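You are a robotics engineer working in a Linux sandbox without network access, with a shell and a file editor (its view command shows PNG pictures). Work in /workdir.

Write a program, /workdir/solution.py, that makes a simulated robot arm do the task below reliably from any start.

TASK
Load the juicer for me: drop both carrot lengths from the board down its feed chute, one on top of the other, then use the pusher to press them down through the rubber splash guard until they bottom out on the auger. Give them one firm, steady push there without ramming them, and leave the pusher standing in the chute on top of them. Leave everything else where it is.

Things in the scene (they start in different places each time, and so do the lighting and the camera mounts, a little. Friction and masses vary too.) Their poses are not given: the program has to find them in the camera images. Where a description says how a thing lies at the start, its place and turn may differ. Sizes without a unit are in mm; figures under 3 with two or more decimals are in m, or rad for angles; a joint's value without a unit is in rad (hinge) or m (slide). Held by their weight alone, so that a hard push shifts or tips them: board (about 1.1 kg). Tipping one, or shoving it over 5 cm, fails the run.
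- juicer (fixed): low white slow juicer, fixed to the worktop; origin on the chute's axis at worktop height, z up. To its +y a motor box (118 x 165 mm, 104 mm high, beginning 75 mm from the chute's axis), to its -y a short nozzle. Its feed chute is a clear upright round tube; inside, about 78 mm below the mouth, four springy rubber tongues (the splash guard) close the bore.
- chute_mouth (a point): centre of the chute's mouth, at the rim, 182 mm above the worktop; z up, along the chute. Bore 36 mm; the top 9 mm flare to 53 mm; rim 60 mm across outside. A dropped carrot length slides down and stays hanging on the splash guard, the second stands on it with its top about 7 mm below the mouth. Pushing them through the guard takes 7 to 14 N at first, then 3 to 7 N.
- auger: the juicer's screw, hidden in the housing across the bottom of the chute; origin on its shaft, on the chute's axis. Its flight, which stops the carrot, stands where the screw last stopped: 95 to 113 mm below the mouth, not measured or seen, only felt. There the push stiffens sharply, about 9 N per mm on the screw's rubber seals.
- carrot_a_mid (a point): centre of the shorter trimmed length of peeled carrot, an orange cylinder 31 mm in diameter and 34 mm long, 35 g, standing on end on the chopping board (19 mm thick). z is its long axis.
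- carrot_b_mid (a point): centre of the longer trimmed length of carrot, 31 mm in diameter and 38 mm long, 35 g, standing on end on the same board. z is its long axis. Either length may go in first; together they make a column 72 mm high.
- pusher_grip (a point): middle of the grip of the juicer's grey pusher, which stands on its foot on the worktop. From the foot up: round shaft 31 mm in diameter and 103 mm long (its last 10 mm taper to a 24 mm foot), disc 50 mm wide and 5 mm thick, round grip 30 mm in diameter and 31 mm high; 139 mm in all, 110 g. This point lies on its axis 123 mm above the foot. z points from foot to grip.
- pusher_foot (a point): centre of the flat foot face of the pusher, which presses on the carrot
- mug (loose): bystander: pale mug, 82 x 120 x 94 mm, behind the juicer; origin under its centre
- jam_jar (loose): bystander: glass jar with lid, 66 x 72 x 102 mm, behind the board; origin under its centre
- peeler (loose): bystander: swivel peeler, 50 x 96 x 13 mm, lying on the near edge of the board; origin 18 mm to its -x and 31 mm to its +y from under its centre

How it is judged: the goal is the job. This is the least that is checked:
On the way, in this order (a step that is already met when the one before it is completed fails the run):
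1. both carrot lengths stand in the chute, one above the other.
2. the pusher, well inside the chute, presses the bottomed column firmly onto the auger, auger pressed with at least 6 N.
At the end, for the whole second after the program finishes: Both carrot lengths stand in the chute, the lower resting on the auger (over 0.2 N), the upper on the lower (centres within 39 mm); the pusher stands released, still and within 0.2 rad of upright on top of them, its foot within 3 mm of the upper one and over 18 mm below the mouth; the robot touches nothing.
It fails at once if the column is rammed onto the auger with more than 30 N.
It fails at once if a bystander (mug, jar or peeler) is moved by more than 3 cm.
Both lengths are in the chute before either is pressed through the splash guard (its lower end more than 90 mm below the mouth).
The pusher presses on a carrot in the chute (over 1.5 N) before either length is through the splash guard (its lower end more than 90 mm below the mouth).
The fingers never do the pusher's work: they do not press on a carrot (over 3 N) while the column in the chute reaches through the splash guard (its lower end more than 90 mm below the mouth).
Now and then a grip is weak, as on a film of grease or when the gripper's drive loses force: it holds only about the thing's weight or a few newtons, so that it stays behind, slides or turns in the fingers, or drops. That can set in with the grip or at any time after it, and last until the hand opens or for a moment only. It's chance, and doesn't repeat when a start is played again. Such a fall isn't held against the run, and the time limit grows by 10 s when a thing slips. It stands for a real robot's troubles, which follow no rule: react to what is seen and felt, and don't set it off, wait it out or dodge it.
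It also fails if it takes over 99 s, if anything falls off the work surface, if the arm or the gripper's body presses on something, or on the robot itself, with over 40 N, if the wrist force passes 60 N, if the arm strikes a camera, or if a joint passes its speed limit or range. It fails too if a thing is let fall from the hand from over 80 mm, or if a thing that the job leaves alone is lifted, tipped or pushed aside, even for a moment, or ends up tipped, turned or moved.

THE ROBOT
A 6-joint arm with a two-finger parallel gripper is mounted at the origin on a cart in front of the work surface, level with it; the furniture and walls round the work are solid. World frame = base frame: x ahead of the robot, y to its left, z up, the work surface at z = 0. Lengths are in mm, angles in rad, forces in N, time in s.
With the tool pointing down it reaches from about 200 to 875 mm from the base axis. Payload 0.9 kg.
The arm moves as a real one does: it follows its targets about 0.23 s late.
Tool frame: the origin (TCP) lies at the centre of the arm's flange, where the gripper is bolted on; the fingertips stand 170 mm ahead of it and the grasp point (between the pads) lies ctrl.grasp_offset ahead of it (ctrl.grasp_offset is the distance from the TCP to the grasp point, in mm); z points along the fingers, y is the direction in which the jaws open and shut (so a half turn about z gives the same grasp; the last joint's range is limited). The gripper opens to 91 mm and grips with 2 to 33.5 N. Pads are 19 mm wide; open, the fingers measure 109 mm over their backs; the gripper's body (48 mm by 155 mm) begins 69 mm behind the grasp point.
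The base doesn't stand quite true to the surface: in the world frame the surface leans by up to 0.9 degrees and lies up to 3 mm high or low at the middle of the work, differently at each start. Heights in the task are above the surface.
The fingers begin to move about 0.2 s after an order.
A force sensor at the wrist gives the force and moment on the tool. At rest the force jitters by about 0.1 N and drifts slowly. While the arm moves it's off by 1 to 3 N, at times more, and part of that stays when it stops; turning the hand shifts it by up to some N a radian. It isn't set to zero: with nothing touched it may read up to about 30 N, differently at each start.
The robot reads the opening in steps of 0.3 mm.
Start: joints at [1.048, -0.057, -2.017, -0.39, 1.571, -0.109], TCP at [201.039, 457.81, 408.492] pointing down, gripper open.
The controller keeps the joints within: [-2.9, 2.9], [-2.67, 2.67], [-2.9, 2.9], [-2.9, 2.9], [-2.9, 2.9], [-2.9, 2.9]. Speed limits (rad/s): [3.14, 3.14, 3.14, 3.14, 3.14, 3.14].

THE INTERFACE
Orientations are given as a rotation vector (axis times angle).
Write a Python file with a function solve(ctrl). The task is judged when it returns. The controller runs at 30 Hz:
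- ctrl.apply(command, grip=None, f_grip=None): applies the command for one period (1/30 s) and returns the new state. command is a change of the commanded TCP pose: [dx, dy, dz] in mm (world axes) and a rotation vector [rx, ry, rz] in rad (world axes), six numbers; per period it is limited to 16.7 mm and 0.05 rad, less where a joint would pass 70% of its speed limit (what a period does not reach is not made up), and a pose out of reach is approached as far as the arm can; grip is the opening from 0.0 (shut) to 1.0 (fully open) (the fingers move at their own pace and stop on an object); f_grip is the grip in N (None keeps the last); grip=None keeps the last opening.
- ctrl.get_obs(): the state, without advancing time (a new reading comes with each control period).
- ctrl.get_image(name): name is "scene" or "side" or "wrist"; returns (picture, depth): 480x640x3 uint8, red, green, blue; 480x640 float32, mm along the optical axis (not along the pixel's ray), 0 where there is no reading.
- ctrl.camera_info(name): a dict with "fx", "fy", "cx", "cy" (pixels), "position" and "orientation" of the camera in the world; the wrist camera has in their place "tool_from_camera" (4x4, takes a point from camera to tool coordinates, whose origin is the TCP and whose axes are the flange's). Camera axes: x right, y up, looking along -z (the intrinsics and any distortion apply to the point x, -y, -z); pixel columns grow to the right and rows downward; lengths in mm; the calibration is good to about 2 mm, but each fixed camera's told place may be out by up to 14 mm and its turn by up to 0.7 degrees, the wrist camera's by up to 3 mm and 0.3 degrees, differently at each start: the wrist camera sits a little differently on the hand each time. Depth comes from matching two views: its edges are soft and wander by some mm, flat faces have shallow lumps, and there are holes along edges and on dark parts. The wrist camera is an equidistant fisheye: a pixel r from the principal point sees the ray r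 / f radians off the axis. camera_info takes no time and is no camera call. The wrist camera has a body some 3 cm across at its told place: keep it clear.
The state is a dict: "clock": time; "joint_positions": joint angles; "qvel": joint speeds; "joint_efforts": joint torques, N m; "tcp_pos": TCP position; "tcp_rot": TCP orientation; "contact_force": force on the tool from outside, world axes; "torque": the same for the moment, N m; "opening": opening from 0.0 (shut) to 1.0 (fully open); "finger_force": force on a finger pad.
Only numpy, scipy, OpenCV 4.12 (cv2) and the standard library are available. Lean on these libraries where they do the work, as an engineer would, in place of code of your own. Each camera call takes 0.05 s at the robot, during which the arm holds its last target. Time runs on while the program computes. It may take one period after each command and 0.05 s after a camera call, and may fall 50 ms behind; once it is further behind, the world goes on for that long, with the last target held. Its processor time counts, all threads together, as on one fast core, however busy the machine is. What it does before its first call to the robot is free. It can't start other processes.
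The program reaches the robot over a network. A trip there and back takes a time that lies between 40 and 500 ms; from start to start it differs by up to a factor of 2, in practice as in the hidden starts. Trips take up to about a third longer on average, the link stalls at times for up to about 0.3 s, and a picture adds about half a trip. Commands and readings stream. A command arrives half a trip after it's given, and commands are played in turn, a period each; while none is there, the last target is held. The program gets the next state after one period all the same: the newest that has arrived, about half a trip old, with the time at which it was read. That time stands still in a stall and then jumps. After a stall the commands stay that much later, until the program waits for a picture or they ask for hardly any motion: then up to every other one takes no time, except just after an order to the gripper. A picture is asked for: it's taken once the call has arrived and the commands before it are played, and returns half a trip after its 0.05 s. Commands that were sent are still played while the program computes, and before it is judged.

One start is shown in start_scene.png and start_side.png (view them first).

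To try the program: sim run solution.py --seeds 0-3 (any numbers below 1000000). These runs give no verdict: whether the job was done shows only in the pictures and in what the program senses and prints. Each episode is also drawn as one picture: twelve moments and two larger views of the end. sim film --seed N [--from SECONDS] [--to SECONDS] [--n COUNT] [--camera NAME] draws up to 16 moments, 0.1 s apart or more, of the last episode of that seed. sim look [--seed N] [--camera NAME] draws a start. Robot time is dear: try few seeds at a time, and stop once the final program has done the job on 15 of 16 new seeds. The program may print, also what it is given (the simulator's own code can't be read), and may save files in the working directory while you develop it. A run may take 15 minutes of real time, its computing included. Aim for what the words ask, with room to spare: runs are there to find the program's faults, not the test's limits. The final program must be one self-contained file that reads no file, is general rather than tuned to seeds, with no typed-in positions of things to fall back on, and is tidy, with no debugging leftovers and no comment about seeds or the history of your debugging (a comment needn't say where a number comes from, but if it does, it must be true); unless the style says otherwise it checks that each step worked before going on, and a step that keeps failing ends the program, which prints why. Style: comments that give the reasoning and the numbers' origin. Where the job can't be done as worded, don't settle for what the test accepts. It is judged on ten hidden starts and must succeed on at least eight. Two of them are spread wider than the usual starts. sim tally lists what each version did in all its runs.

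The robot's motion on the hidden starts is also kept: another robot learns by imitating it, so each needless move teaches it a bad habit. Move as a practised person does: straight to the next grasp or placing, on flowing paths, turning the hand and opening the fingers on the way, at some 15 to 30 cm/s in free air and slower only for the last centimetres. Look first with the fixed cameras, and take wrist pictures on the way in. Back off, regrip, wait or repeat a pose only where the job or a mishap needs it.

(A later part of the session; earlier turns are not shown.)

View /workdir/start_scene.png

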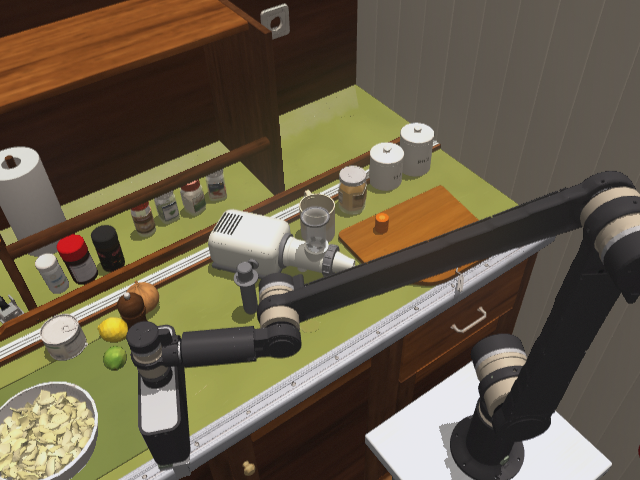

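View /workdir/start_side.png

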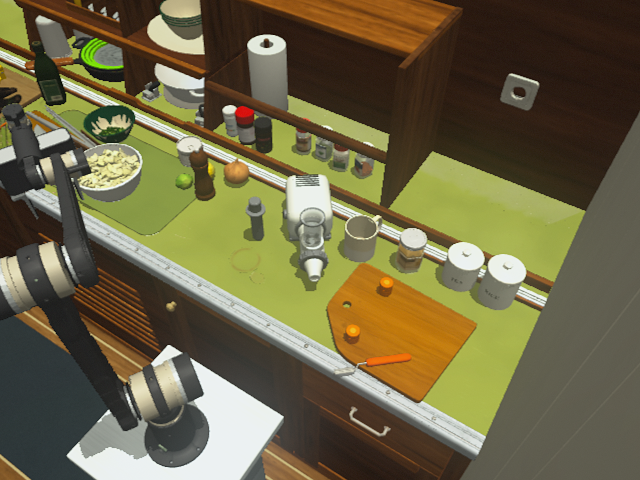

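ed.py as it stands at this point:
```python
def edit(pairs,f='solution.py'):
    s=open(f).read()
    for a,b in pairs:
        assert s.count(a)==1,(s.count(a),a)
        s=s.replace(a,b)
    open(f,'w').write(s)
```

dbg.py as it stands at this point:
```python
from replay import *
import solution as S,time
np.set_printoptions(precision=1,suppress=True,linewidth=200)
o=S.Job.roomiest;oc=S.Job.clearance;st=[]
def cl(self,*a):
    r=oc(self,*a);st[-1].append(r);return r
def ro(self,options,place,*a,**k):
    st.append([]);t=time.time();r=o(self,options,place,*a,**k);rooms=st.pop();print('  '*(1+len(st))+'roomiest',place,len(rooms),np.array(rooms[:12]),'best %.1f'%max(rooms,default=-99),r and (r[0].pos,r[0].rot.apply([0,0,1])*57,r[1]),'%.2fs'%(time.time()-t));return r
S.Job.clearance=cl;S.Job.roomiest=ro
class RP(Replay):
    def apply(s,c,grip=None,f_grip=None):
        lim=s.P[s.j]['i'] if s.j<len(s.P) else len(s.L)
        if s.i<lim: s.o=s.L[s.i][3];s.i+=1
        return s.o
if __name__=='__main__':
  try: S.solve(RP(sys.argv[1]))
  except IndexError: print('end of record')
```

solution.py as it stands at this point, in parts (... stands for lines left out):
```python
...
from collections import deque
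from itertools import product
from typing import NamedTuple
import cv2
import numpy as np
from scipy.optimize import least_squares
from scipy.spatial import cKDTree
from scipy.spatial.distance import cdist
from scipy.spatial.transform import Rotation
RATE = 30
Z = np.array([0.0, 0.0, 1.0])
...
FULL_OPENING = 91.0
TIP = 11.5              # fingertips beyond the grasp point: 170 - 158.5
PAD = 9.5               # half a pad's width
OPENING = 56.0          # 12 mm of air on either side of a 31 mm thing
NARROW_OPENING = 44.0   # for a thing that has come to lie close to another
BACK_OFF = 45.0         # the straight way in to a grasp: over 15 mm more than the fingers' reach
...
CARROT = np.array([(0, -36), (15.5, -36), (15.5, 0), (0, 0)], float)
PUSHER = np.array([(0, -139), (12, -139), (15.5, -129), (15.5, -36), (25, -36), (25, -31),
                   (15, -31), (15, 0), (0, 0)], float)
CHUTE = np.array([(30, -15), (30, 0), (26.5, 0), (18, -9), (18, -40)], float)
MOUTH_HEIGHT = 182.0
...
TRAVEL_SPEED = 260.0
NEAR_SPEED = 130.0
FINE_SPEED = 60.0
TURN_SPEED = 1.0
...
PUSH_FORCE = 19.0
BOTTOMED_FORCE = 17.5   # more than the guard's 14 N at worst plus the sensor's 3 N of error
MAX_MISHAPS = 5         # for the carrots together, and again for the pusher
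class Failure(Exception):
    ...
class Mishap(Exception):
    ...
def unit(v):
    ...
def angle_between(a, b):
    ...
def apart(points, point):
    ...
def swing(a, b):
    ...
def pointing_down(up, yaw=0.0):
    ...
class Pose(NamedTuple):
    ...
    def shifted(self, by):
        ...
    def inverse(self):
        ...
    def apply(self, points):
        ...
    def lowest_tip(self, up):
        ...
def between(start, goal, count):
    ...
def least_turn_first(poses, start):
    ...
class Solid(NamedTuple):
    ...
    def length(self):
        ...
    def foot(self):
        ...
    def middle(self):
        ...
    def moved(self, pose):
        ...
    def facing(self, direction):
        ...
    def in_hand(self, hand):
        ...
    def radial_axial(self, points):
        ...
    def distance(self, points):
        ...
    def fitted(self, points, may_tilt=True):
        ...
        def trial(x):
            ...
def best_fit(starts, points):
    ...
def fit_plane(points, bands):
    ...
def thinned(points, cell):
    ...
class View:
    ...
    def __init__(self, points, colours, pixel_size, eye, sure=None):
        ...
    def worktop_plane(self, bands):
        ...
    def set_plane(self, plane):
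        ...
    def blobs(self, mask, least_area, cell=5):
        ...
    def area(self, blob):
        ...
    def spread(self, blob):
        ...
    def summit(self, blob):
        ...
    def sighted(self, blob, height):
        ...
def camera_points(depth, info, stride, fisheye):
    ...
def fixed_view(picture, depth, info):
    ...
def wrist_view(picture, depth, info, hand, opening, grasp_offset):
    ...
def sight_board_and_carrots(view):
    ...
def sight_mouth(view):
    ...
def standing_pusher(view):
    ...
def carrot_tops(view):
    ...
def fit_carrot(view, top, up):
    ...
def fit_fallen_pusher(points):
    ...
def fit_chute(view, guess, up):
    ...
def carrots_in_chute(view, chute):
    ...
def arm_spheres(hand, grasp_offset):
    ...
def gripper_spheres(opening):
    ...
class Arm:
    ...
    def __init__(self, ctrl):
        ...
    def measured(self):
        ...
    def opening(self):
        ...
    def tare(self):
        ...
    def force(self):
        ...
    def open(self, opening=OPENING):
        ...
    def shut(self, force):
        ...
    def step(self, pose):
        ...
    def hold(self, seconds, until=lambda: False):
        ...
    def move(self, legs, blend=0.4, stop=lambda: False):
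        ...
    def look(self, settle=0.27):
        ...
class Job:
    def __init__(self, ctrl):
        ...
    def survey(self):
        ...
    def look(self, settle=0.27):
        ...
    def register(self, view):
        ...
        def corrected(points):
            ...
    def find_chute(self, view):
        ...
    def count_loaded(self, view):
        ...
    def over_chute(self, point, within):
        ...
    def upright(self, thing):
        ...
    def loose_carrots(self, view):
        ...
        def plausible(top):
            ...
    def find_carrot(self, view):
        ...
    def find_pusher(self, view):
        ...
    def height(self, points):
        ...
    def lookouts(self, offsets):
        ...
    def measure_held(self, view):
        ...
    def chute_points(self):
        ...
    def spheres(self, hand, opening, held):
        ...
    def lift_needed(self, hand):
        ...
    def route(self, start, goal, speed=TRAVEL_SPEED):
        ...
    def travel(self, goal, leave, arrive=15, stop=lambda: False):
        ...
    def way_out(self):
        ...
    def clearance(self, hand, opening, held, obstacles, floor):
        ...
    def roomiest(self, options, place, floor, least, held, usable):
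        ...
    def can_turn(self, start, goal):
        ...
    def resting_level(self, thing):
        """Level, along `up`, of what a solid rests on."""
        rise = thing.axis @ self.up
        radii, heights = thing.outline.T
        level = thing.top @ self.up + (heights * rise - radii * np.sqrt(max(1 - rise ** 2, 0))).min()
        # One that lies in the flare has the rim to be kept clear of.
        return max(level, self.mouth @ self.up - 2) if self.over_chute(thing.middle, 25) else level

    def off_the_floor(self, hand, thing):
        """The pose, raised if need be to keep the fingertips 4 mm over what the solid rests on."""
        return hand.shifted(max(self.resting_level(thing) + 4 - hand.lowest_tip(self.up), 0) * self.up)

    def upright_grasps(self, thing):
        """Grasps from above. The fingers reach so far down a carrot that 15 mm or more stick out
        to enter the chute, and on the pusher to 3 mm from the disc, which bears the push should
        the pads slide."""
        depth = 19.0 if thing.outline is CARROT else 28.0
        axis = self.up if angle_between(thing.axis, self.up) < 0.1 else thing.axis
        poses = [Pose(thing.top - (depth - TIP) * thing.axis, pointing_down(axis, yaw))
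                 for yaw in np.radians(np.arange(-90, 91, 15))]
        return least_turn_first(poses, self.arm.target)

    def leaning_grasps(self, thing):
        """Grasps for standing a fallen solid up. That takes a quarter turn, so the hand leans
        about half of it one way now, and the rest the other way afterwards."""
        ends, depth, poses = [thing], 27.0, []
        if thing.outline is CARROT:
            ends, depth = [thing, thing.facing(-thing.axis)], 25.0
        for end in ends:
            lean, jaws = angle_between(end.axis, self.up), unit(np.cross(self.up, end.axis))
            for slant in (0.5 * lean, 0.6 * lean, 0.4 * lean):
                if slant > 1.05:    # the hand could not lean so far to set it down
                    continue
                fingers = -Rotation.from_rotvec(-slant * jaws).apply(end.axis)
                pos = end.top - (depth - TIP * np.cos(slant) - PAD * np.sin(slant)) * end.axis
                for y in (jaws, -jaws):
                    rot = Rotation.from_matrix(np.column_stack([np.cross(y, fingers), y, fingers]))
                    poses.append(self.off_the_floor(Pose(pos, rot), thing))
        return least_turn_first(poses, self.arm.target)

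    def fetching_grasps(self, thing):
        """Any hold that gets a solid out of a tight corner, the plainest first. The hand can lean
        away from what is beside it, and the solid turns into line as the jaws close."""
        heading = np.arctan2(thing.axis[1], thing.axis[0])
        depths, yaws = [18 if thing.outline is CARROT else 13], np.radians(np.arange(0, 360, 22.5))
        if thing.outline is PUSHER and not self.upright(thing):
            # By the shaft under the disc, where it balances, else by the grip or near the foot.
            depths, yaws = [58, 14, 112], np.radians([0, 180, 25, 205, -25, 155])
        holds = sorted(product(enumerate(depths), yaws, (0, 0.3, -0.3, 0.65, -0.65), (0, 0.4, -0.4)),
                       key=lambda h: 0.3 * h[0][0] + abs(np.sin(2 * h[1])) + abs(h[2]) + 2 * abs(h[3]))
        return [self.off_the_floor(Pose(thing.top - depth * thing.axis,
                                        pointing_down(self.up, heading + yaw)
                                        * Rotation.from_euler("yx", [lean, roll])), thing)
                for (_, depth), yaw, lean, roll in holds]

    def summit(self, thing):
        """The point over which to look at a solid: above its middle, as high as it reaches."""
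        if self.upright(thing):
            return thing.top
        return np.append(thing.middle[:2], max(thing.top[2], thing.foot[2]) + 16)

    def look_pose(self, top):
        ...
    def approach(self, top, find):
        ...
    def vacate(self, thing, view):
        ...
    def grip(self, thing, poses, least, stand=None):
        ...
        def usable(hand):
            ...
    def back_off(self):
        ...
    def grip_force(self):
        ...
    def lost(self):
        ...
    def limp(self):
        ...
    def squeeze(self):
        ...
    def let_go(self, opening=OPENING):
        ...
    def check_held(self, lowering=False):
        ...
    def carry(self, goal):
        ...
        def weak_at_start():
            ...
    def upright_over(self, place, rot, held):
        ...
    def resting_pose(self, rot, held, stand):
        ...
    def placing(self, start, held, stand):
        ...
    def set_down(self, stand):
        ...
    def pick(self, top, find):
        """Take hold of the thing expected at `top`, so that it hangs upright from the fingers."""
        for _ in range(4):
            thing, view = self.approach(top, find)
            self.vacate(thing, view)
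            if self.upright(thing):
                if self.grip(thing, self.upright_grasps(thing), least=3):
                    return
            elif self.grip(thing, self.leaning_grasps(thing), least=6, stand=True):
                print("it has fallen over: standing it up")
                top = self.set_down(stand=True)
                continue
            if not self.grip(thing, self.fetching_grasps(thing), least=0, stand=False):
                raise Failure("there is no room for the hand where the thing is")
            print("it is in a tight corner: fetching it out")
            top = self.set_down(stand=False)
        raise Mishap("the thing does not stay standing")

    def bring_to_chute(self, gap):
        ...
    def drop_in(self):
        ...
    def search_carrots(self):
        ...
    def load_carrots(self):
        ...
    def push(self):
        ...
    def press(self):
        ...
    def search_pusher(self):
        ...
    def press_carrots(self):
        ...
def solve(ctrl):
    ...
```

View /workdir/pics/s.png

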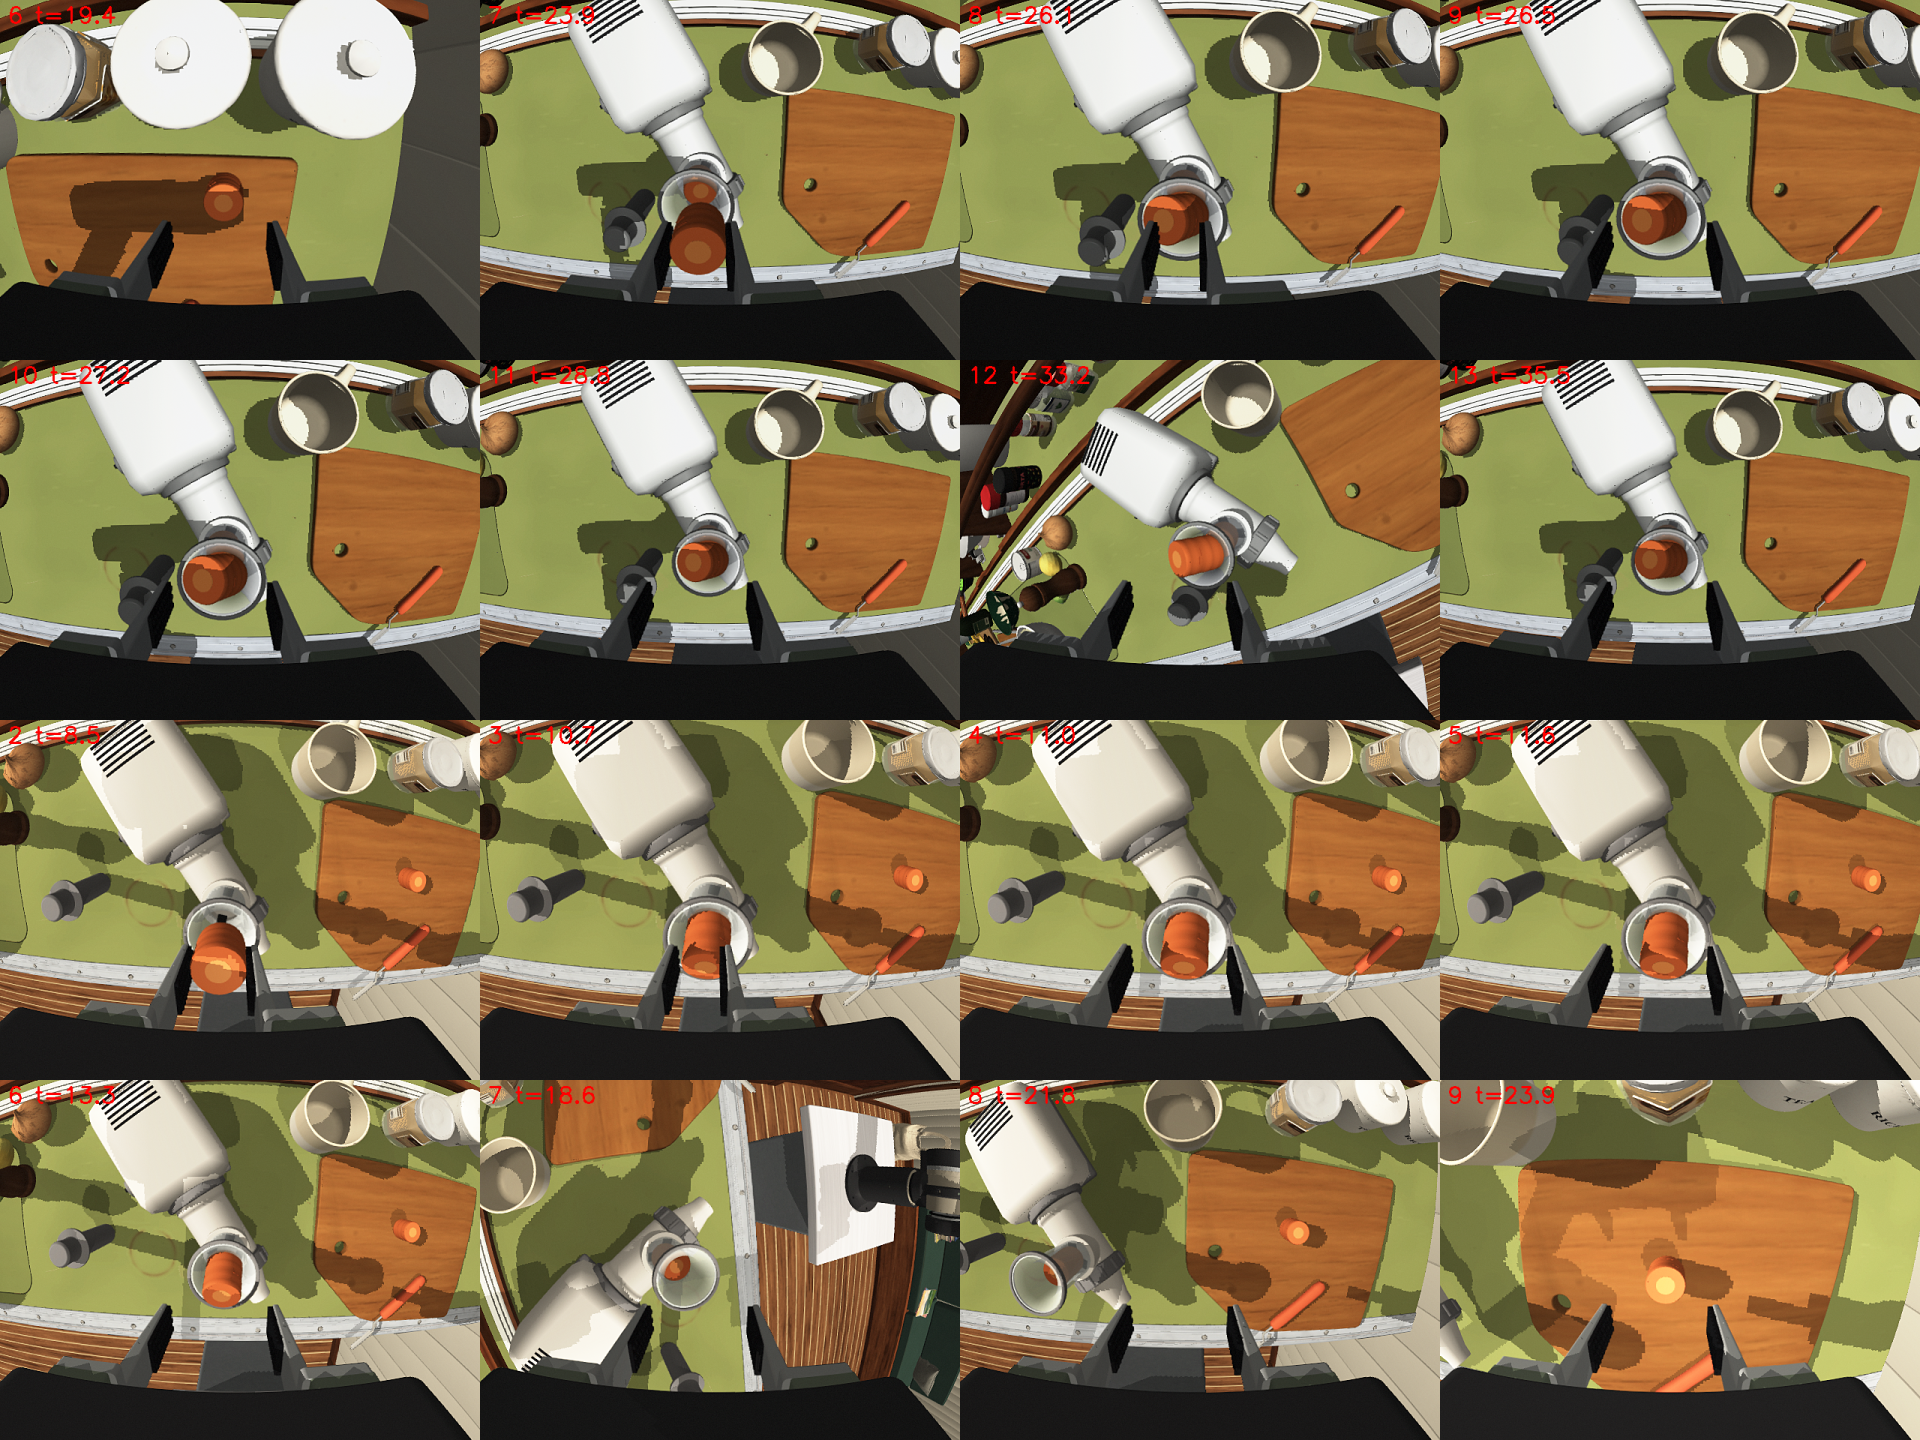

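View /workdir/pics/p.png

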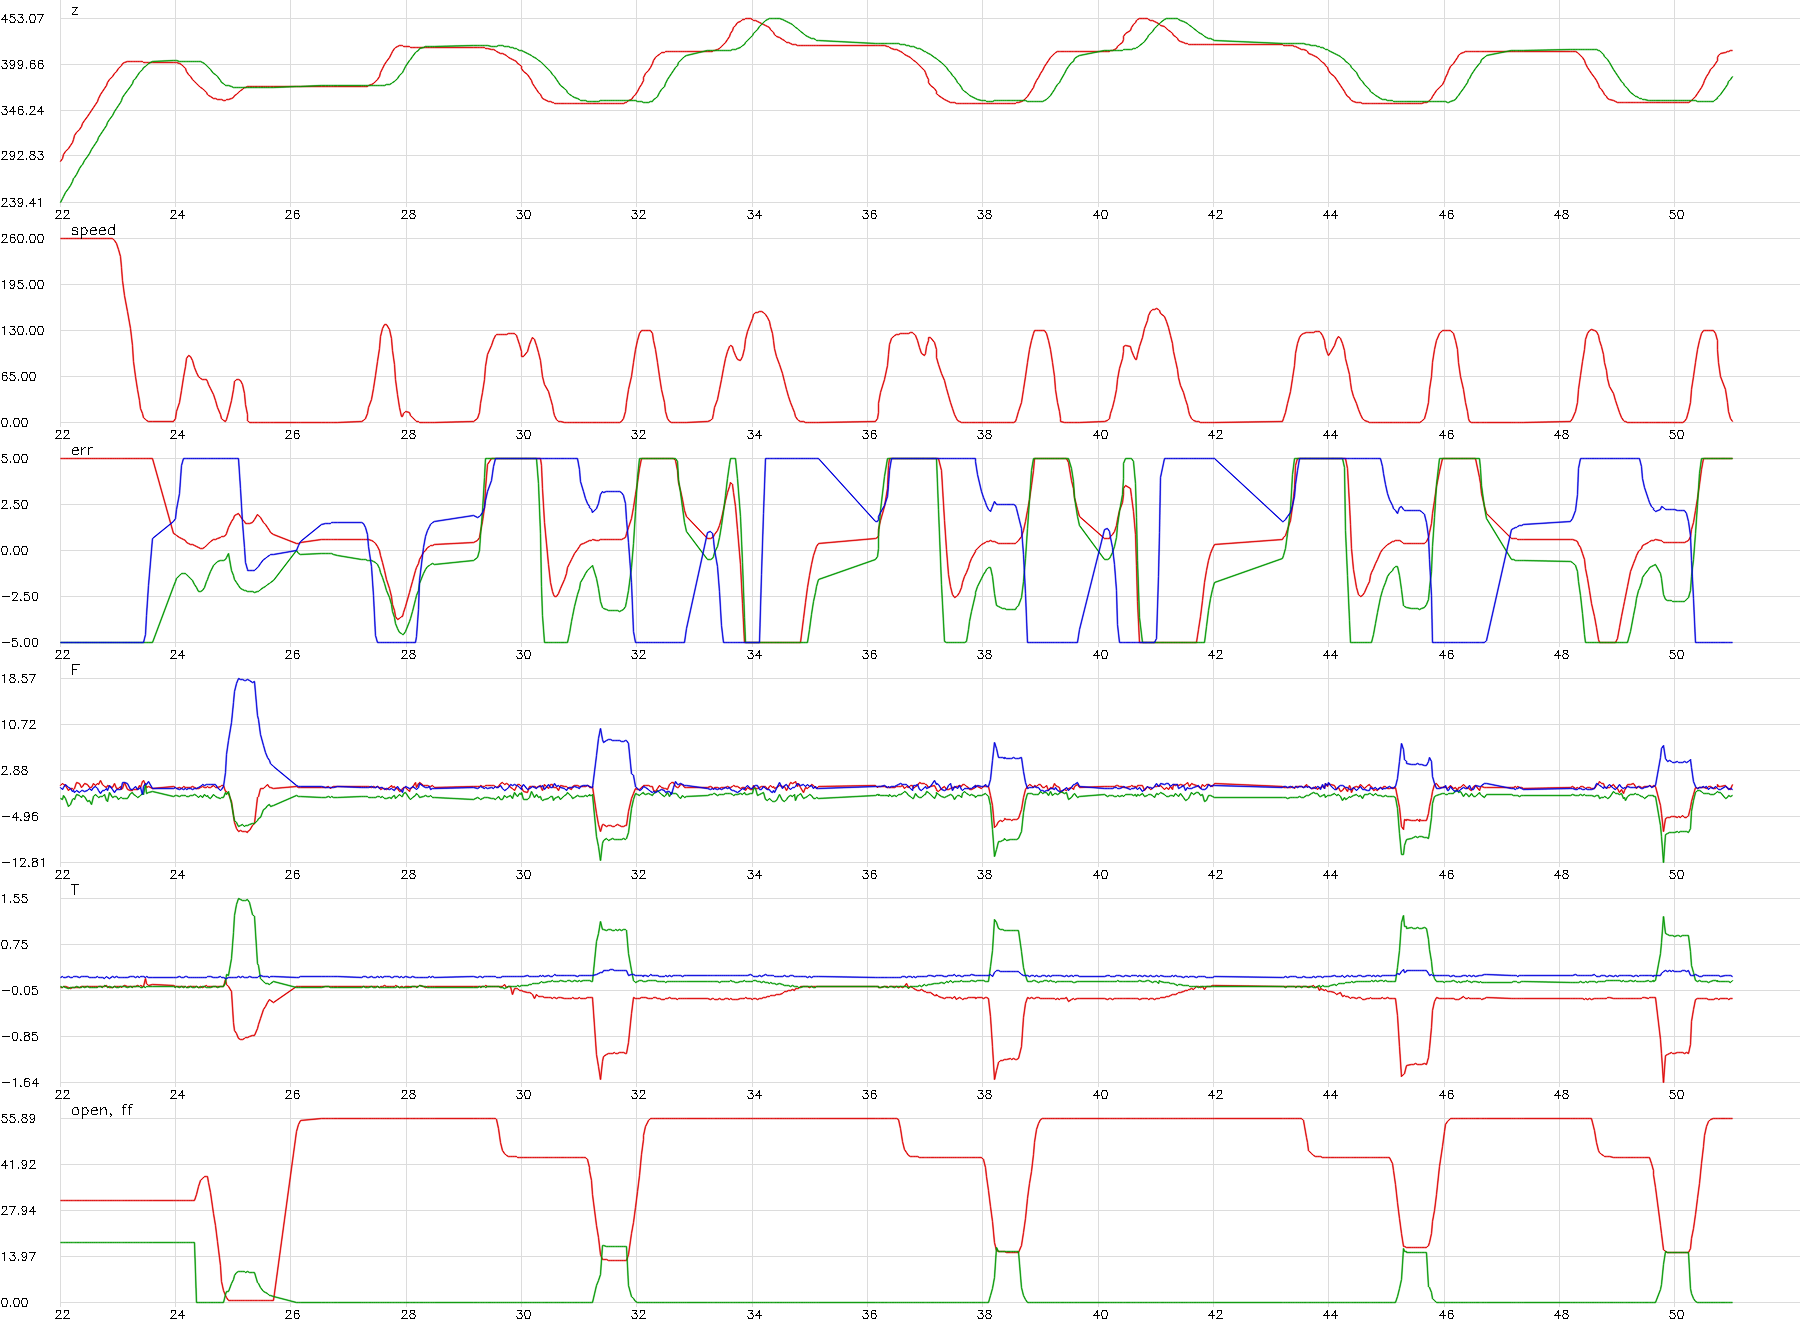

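```bash
cd /workdir; python3 - <<'E'
from ed import edit
edit([
('''    def off_the_floor(self, hand, thing):
        """The pose, raised if need be to keep the fingertips 4 mm over what the solid rests on."""
        return hand.shifted(max(self.resting_level(thing) + 4 - hand.lowest_tip(self.up), 0) * self.up)
''','''    def off_the_floor(self, poses, thing):
        """The grasps, raised if need be to keep the fingertips 4 mm over what the solid rests on,
        less those in which the pads then have under 8 mm of its axis between them."""
        rise = thing.axis @ self.up
        way = thing.axis / rise if rise > 0.6 else self.up
        level, axis = self.resting_level(thing) + 4, np.linspace(thing.top, thing.foot, 70)
        raised = []
        for hand in poses:
            hand = hand.shifted(max(level - hand.lowest_tip(self.up), 0) * way)
            x, _, z = hand.inverse().apply(axis).T
            if np.mean((np.abs(x) < PAD) & (np.abs(z) < TIP)) * thing.length >= 8:
                raised.append(hand)
        return raised
'''),
('''            for slant in (0.5 * lean, 0.6 * lean, 0.4 * lean):
''','''            for slant in (0.5 * lean, 0.6 * lean, 0.4 * lean, lean):
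'''),
('''                    poses.append(self.off_the_floor(Pose(pos, rot), thing))
        return least_turn_first(poses, self.arm.target)''','''                    poses.append(Pose(pos, rot))
        return least_turn_first(self.off_the_floor(poses, thing), self.arm.target)'''),
('''        return [self.off_the_floor(Pose(thing.top - depth * thing.axis,
                                        pointing_down(self.up, heading + yaw)
                                        * Rotation.from_euler("yx", [lean, roll])), thing)
                for (_, depth), yaw, lean, roll in holds]
''','''        poses = [Pose(thing.top - depth * thing.axis,
                      pointing_down(self.up, heading + yaw) * Rotation.from_euler("yx", [lean, roll]))
                 for (_, depth), yaw, lean, roll in holds]
        return self.off_the_floor(poses, thing)
'''),
('''        return least_turn_first(poses, self.arm.target)

    def leaning''','''        return least_turn_first(self.off_the_floor(poses, thing), self.arm.target)

    def leaning'''),
('''            if self.upright(thing):
                if self.grip(thing, self.upright_grasps(thing), least=3):
                    return
            elif self.grip(thing, self.leaning_grasps(thing), least=6, stand=True):
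''','''            # On a thing lodged in the flare the fingertips must come close to the rim.
            least = 1 if self.over_chute(thing.middle, 25) else 4
            if self.upright(thing):
                if self.grip(thing, self.upright_grasps(thing), least):
                    return
            elif self.grip(thing, self.leaning_grasps(thing), least, stand=True):
'''),
])
E
cat > d5.py <<'E'
from dbg import *
lp=S.Job.look_pose
def l2(self,top):
    r=lp(self,top);print('look',top,r.pos-top);return r
S.Job.look_pose=l2
S.Job.clearance=oc;S.Job.roomiest=o
og=S.Job.grip
def g2(self,thing,poses,least,stand=None):
    print('  thing',thing.top,thing.axis*57,len(poses),'mouth',self.mouth);return og(self,thing,poses,least,stand)
S.Job.grip=g2
try:S.solve(RP(sys.argv[1]))
except IndexError:pass
E
python3 d5.py data/i_222447100.pkl | head -14;  python3 dbg.py data/i_222447100.pkl | head -9; for f in data/h_*; do python3 d5.py $f | grep -A1 look | tr -d '\n' | sed 's/mouth[^l]*//g;s/\[ *-\?[0-9.]* *-\?[0-9.]* *5[67]\.[0-9 ]*\]//g'; echo; done
```

```text
look [ 389.3 -210.7   52. ] [ 0.   0.  61.5]
  thing [ 409.6 -208.    53. ] [-0.2  0.  57. ] 13 mouth [493.   11.1 183.5]
carrot: the thing slipped out of the fingers
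look [ 406.7 -209.    54.3] [ 0.8  0.4 61.5]
  thing [ 406.4 -209.1   53.3] [-0.   0.3 57. ] 13 mouth [493.   11.1 183.5]
look [ 577.7 -351.2   56.6] [ 0.8  0.4 61.5]
  thing [ 579.7 -351.4   56.1] [ 0.3  0.7 57. ] 13 mouth [510.1  14.8 184.6]
carrot: the carrot is not seen in the chute
look [515.2  18.9 200.5] [ 0.8  0.4 61.5]
  thing [517.3  25.9 197.1] [15.3 24.1 49.4] 6 mouth [510.1  14.6 184.9]
carrot: the fingers did not close on the thing
look [514.8  17.1 202.5] [ 0.8  0.4 61.5]
  thing [518.4  27.1 196.9] [16.9 27.9 46.8] 4 mouth [509.8  14.6 185.3]
carrot: the fingers did not close on the thing
  roomiest [ 409.6 -208.    35. ] 1 [14.6] best 14.6 (array([ 409.6, -208. ,   45.5]), array([ -0.7,  -0.3, -57. ]), 56.0) 0.01s
carrot: the thing slipped out of the fingers
  roomiest [ 406.4 -209.2   35.3] 1 [12.] best 12.0 (array([ 406.4, -209.1,   45.8]), array([ -0.7,  -0.3, -57. ]), 56.0) 0.01s
  roomiest [ 579.6 -351.7   38.1] 1 [37.9] best 37.9 (array([ 579.7, -351.5,   48.6]), array([ -0.7,  -0.3, -57. ]), 56.0) 0.01s
carrot: the carrot is not seen in the chute
    roomiest [ 579.6 -351.9   17.9] 18 [ 2.8 -inf  2.8  2.8 -inf  2.8 -inf  2.8 -inf  2.8 -inf  2.8] best 2.8 (array([ 580.1, -351.6,   58.2]), array([ 21.2,  17. , -50.1]), 56.0) 0.04s
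    roomiest [ 579.6 -351.9   17.9] 18 [ 2.8  2.8  2.8  2.8 -inf  2.8 -inf  2.8 -inf  2.8 -inf  2.8] best 2.8 (array([ 580.1, -351.6,   60.2]), array([ 15.6,   5.1, -54.6]), 56.0) 0.04s
    roomiest [ 579.6 -351.9   17.9] 18 [ 2.8  2.8  2.8  2.8 -inf  2.8 -inf  2.8 -inf  2.8 -inf  2.8] best 2.8 (array([ 580.1, -351.6,   60.6]), array([ 13. ,   4.2, -55.3]), 56.0) 0.04s
  roomiest [512.5  18.3 181.5] 12 [1.8 4.3 4.8 1.8 4.3 4.8 1.  2.  2.1 1.  2.  2.1] best 4.8 (array([518.3,  27.4, 200.3]), array([ -8.3, -12.6, -55. ]), 56.0) 0.16s
look [ 399.6 -181.1   52. ] [ 0.   0.  61.5]  thing [ 396.6 -183.2   52.8]  13 look [ 488.3 -271.4   54.6] [-0.4  0.  61.5]  thing   13 look [430.7 247.4 141.2] [-0.4  0.  61.5]  thing [446.5 256.7 137.8]  13 
look [ 537.4 -186.7   52. ] [ 0.   0.  61.5]  thing [ 538.2 -176.4   54.1]  13 look  [ 0.3  0.3 61.5]  thing [ 453.3 -237.    59.8]  13 look [477.3 294.4 141.6] [ 0.3  0.3 61.5]  thing [475.4 307.4 140.8]  13 
look [ 486.1 -178.    52. ] [ 0.   0.  61.5]  thing [ 500.8 -176.5   47. ]  13 look [ 503.9 -249.    47.8] [ 0.2 -1.  61.5]  thing [ 503.9 -249.4   50. ]  13 look [387.8 299.7 143.9] [ 0.2 -1.  61.5]  thing [387.3 302.4 141.6]  13 
look [ 396.7 -162.9   52. ] [ 0.   0.  61.5]  thing [ 408.8 -164.4   53.6]  13 look [ 485.4 -218.6   54.1] [ 0.4 -0.4 61.5]  thing [ 485.9 -219.5   55.6]  13 look [473.5 273.  144. ] [ 0.4 -0.4 61.5]  thing [479.  280.3 143.2]  13 
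look [ 498.4 -247.1   52. ] [ 0.   0.  61.5]  thing [ 514.5 -241.4   50.4]  13 look [ 445.4 -303.4   51.5] [-0.2 -0.8 61.5]  thing [ 464.5 -293.8   54.3]  13 look [431.7 208.4 145.1] [-0.2 -0.8 61.5]  thing [451.7 225.  145.1]  13 
look [ 488.3 -125.3   52. ] [-0.8 -5.9 89. ]  thing [ 488.4 -141.9   53.3]  13 look [ 521.6 -321.4   54.6] [-0.7 -0.4 61.5]  thing   13 look [454.3 257.3 144.8] [-0.7 -0.4 61.5]  thing [464.4 260.  144.3]  13 
look [ 540.4 -102.5   52. ] [ 0.   0.  61.5]  thing [ 533.2 -108.8   52.2]  13 look [ 517.9 -226.6   49. ] [-0.7 -0.8 61.5]  thing [ 517.6 -229.7   47.7]  13 look [387.3 235.5 140.9] [-12.7  28.1  61.5]  thing [397.9 241.1 140. ]  13 
look [ 410.3 -243.9   52. ] [ 0.   0.  61.5]  thing   13 look [ 476.5 -300.8   54.7] [-0.4  0.2 61.5]  thing [ 476.  -301.2   53.8]  13 look [411.7 104.6 139.8] [-0.9  4.6 61.5]  thing [418.3 107.6 138.5]  13
```

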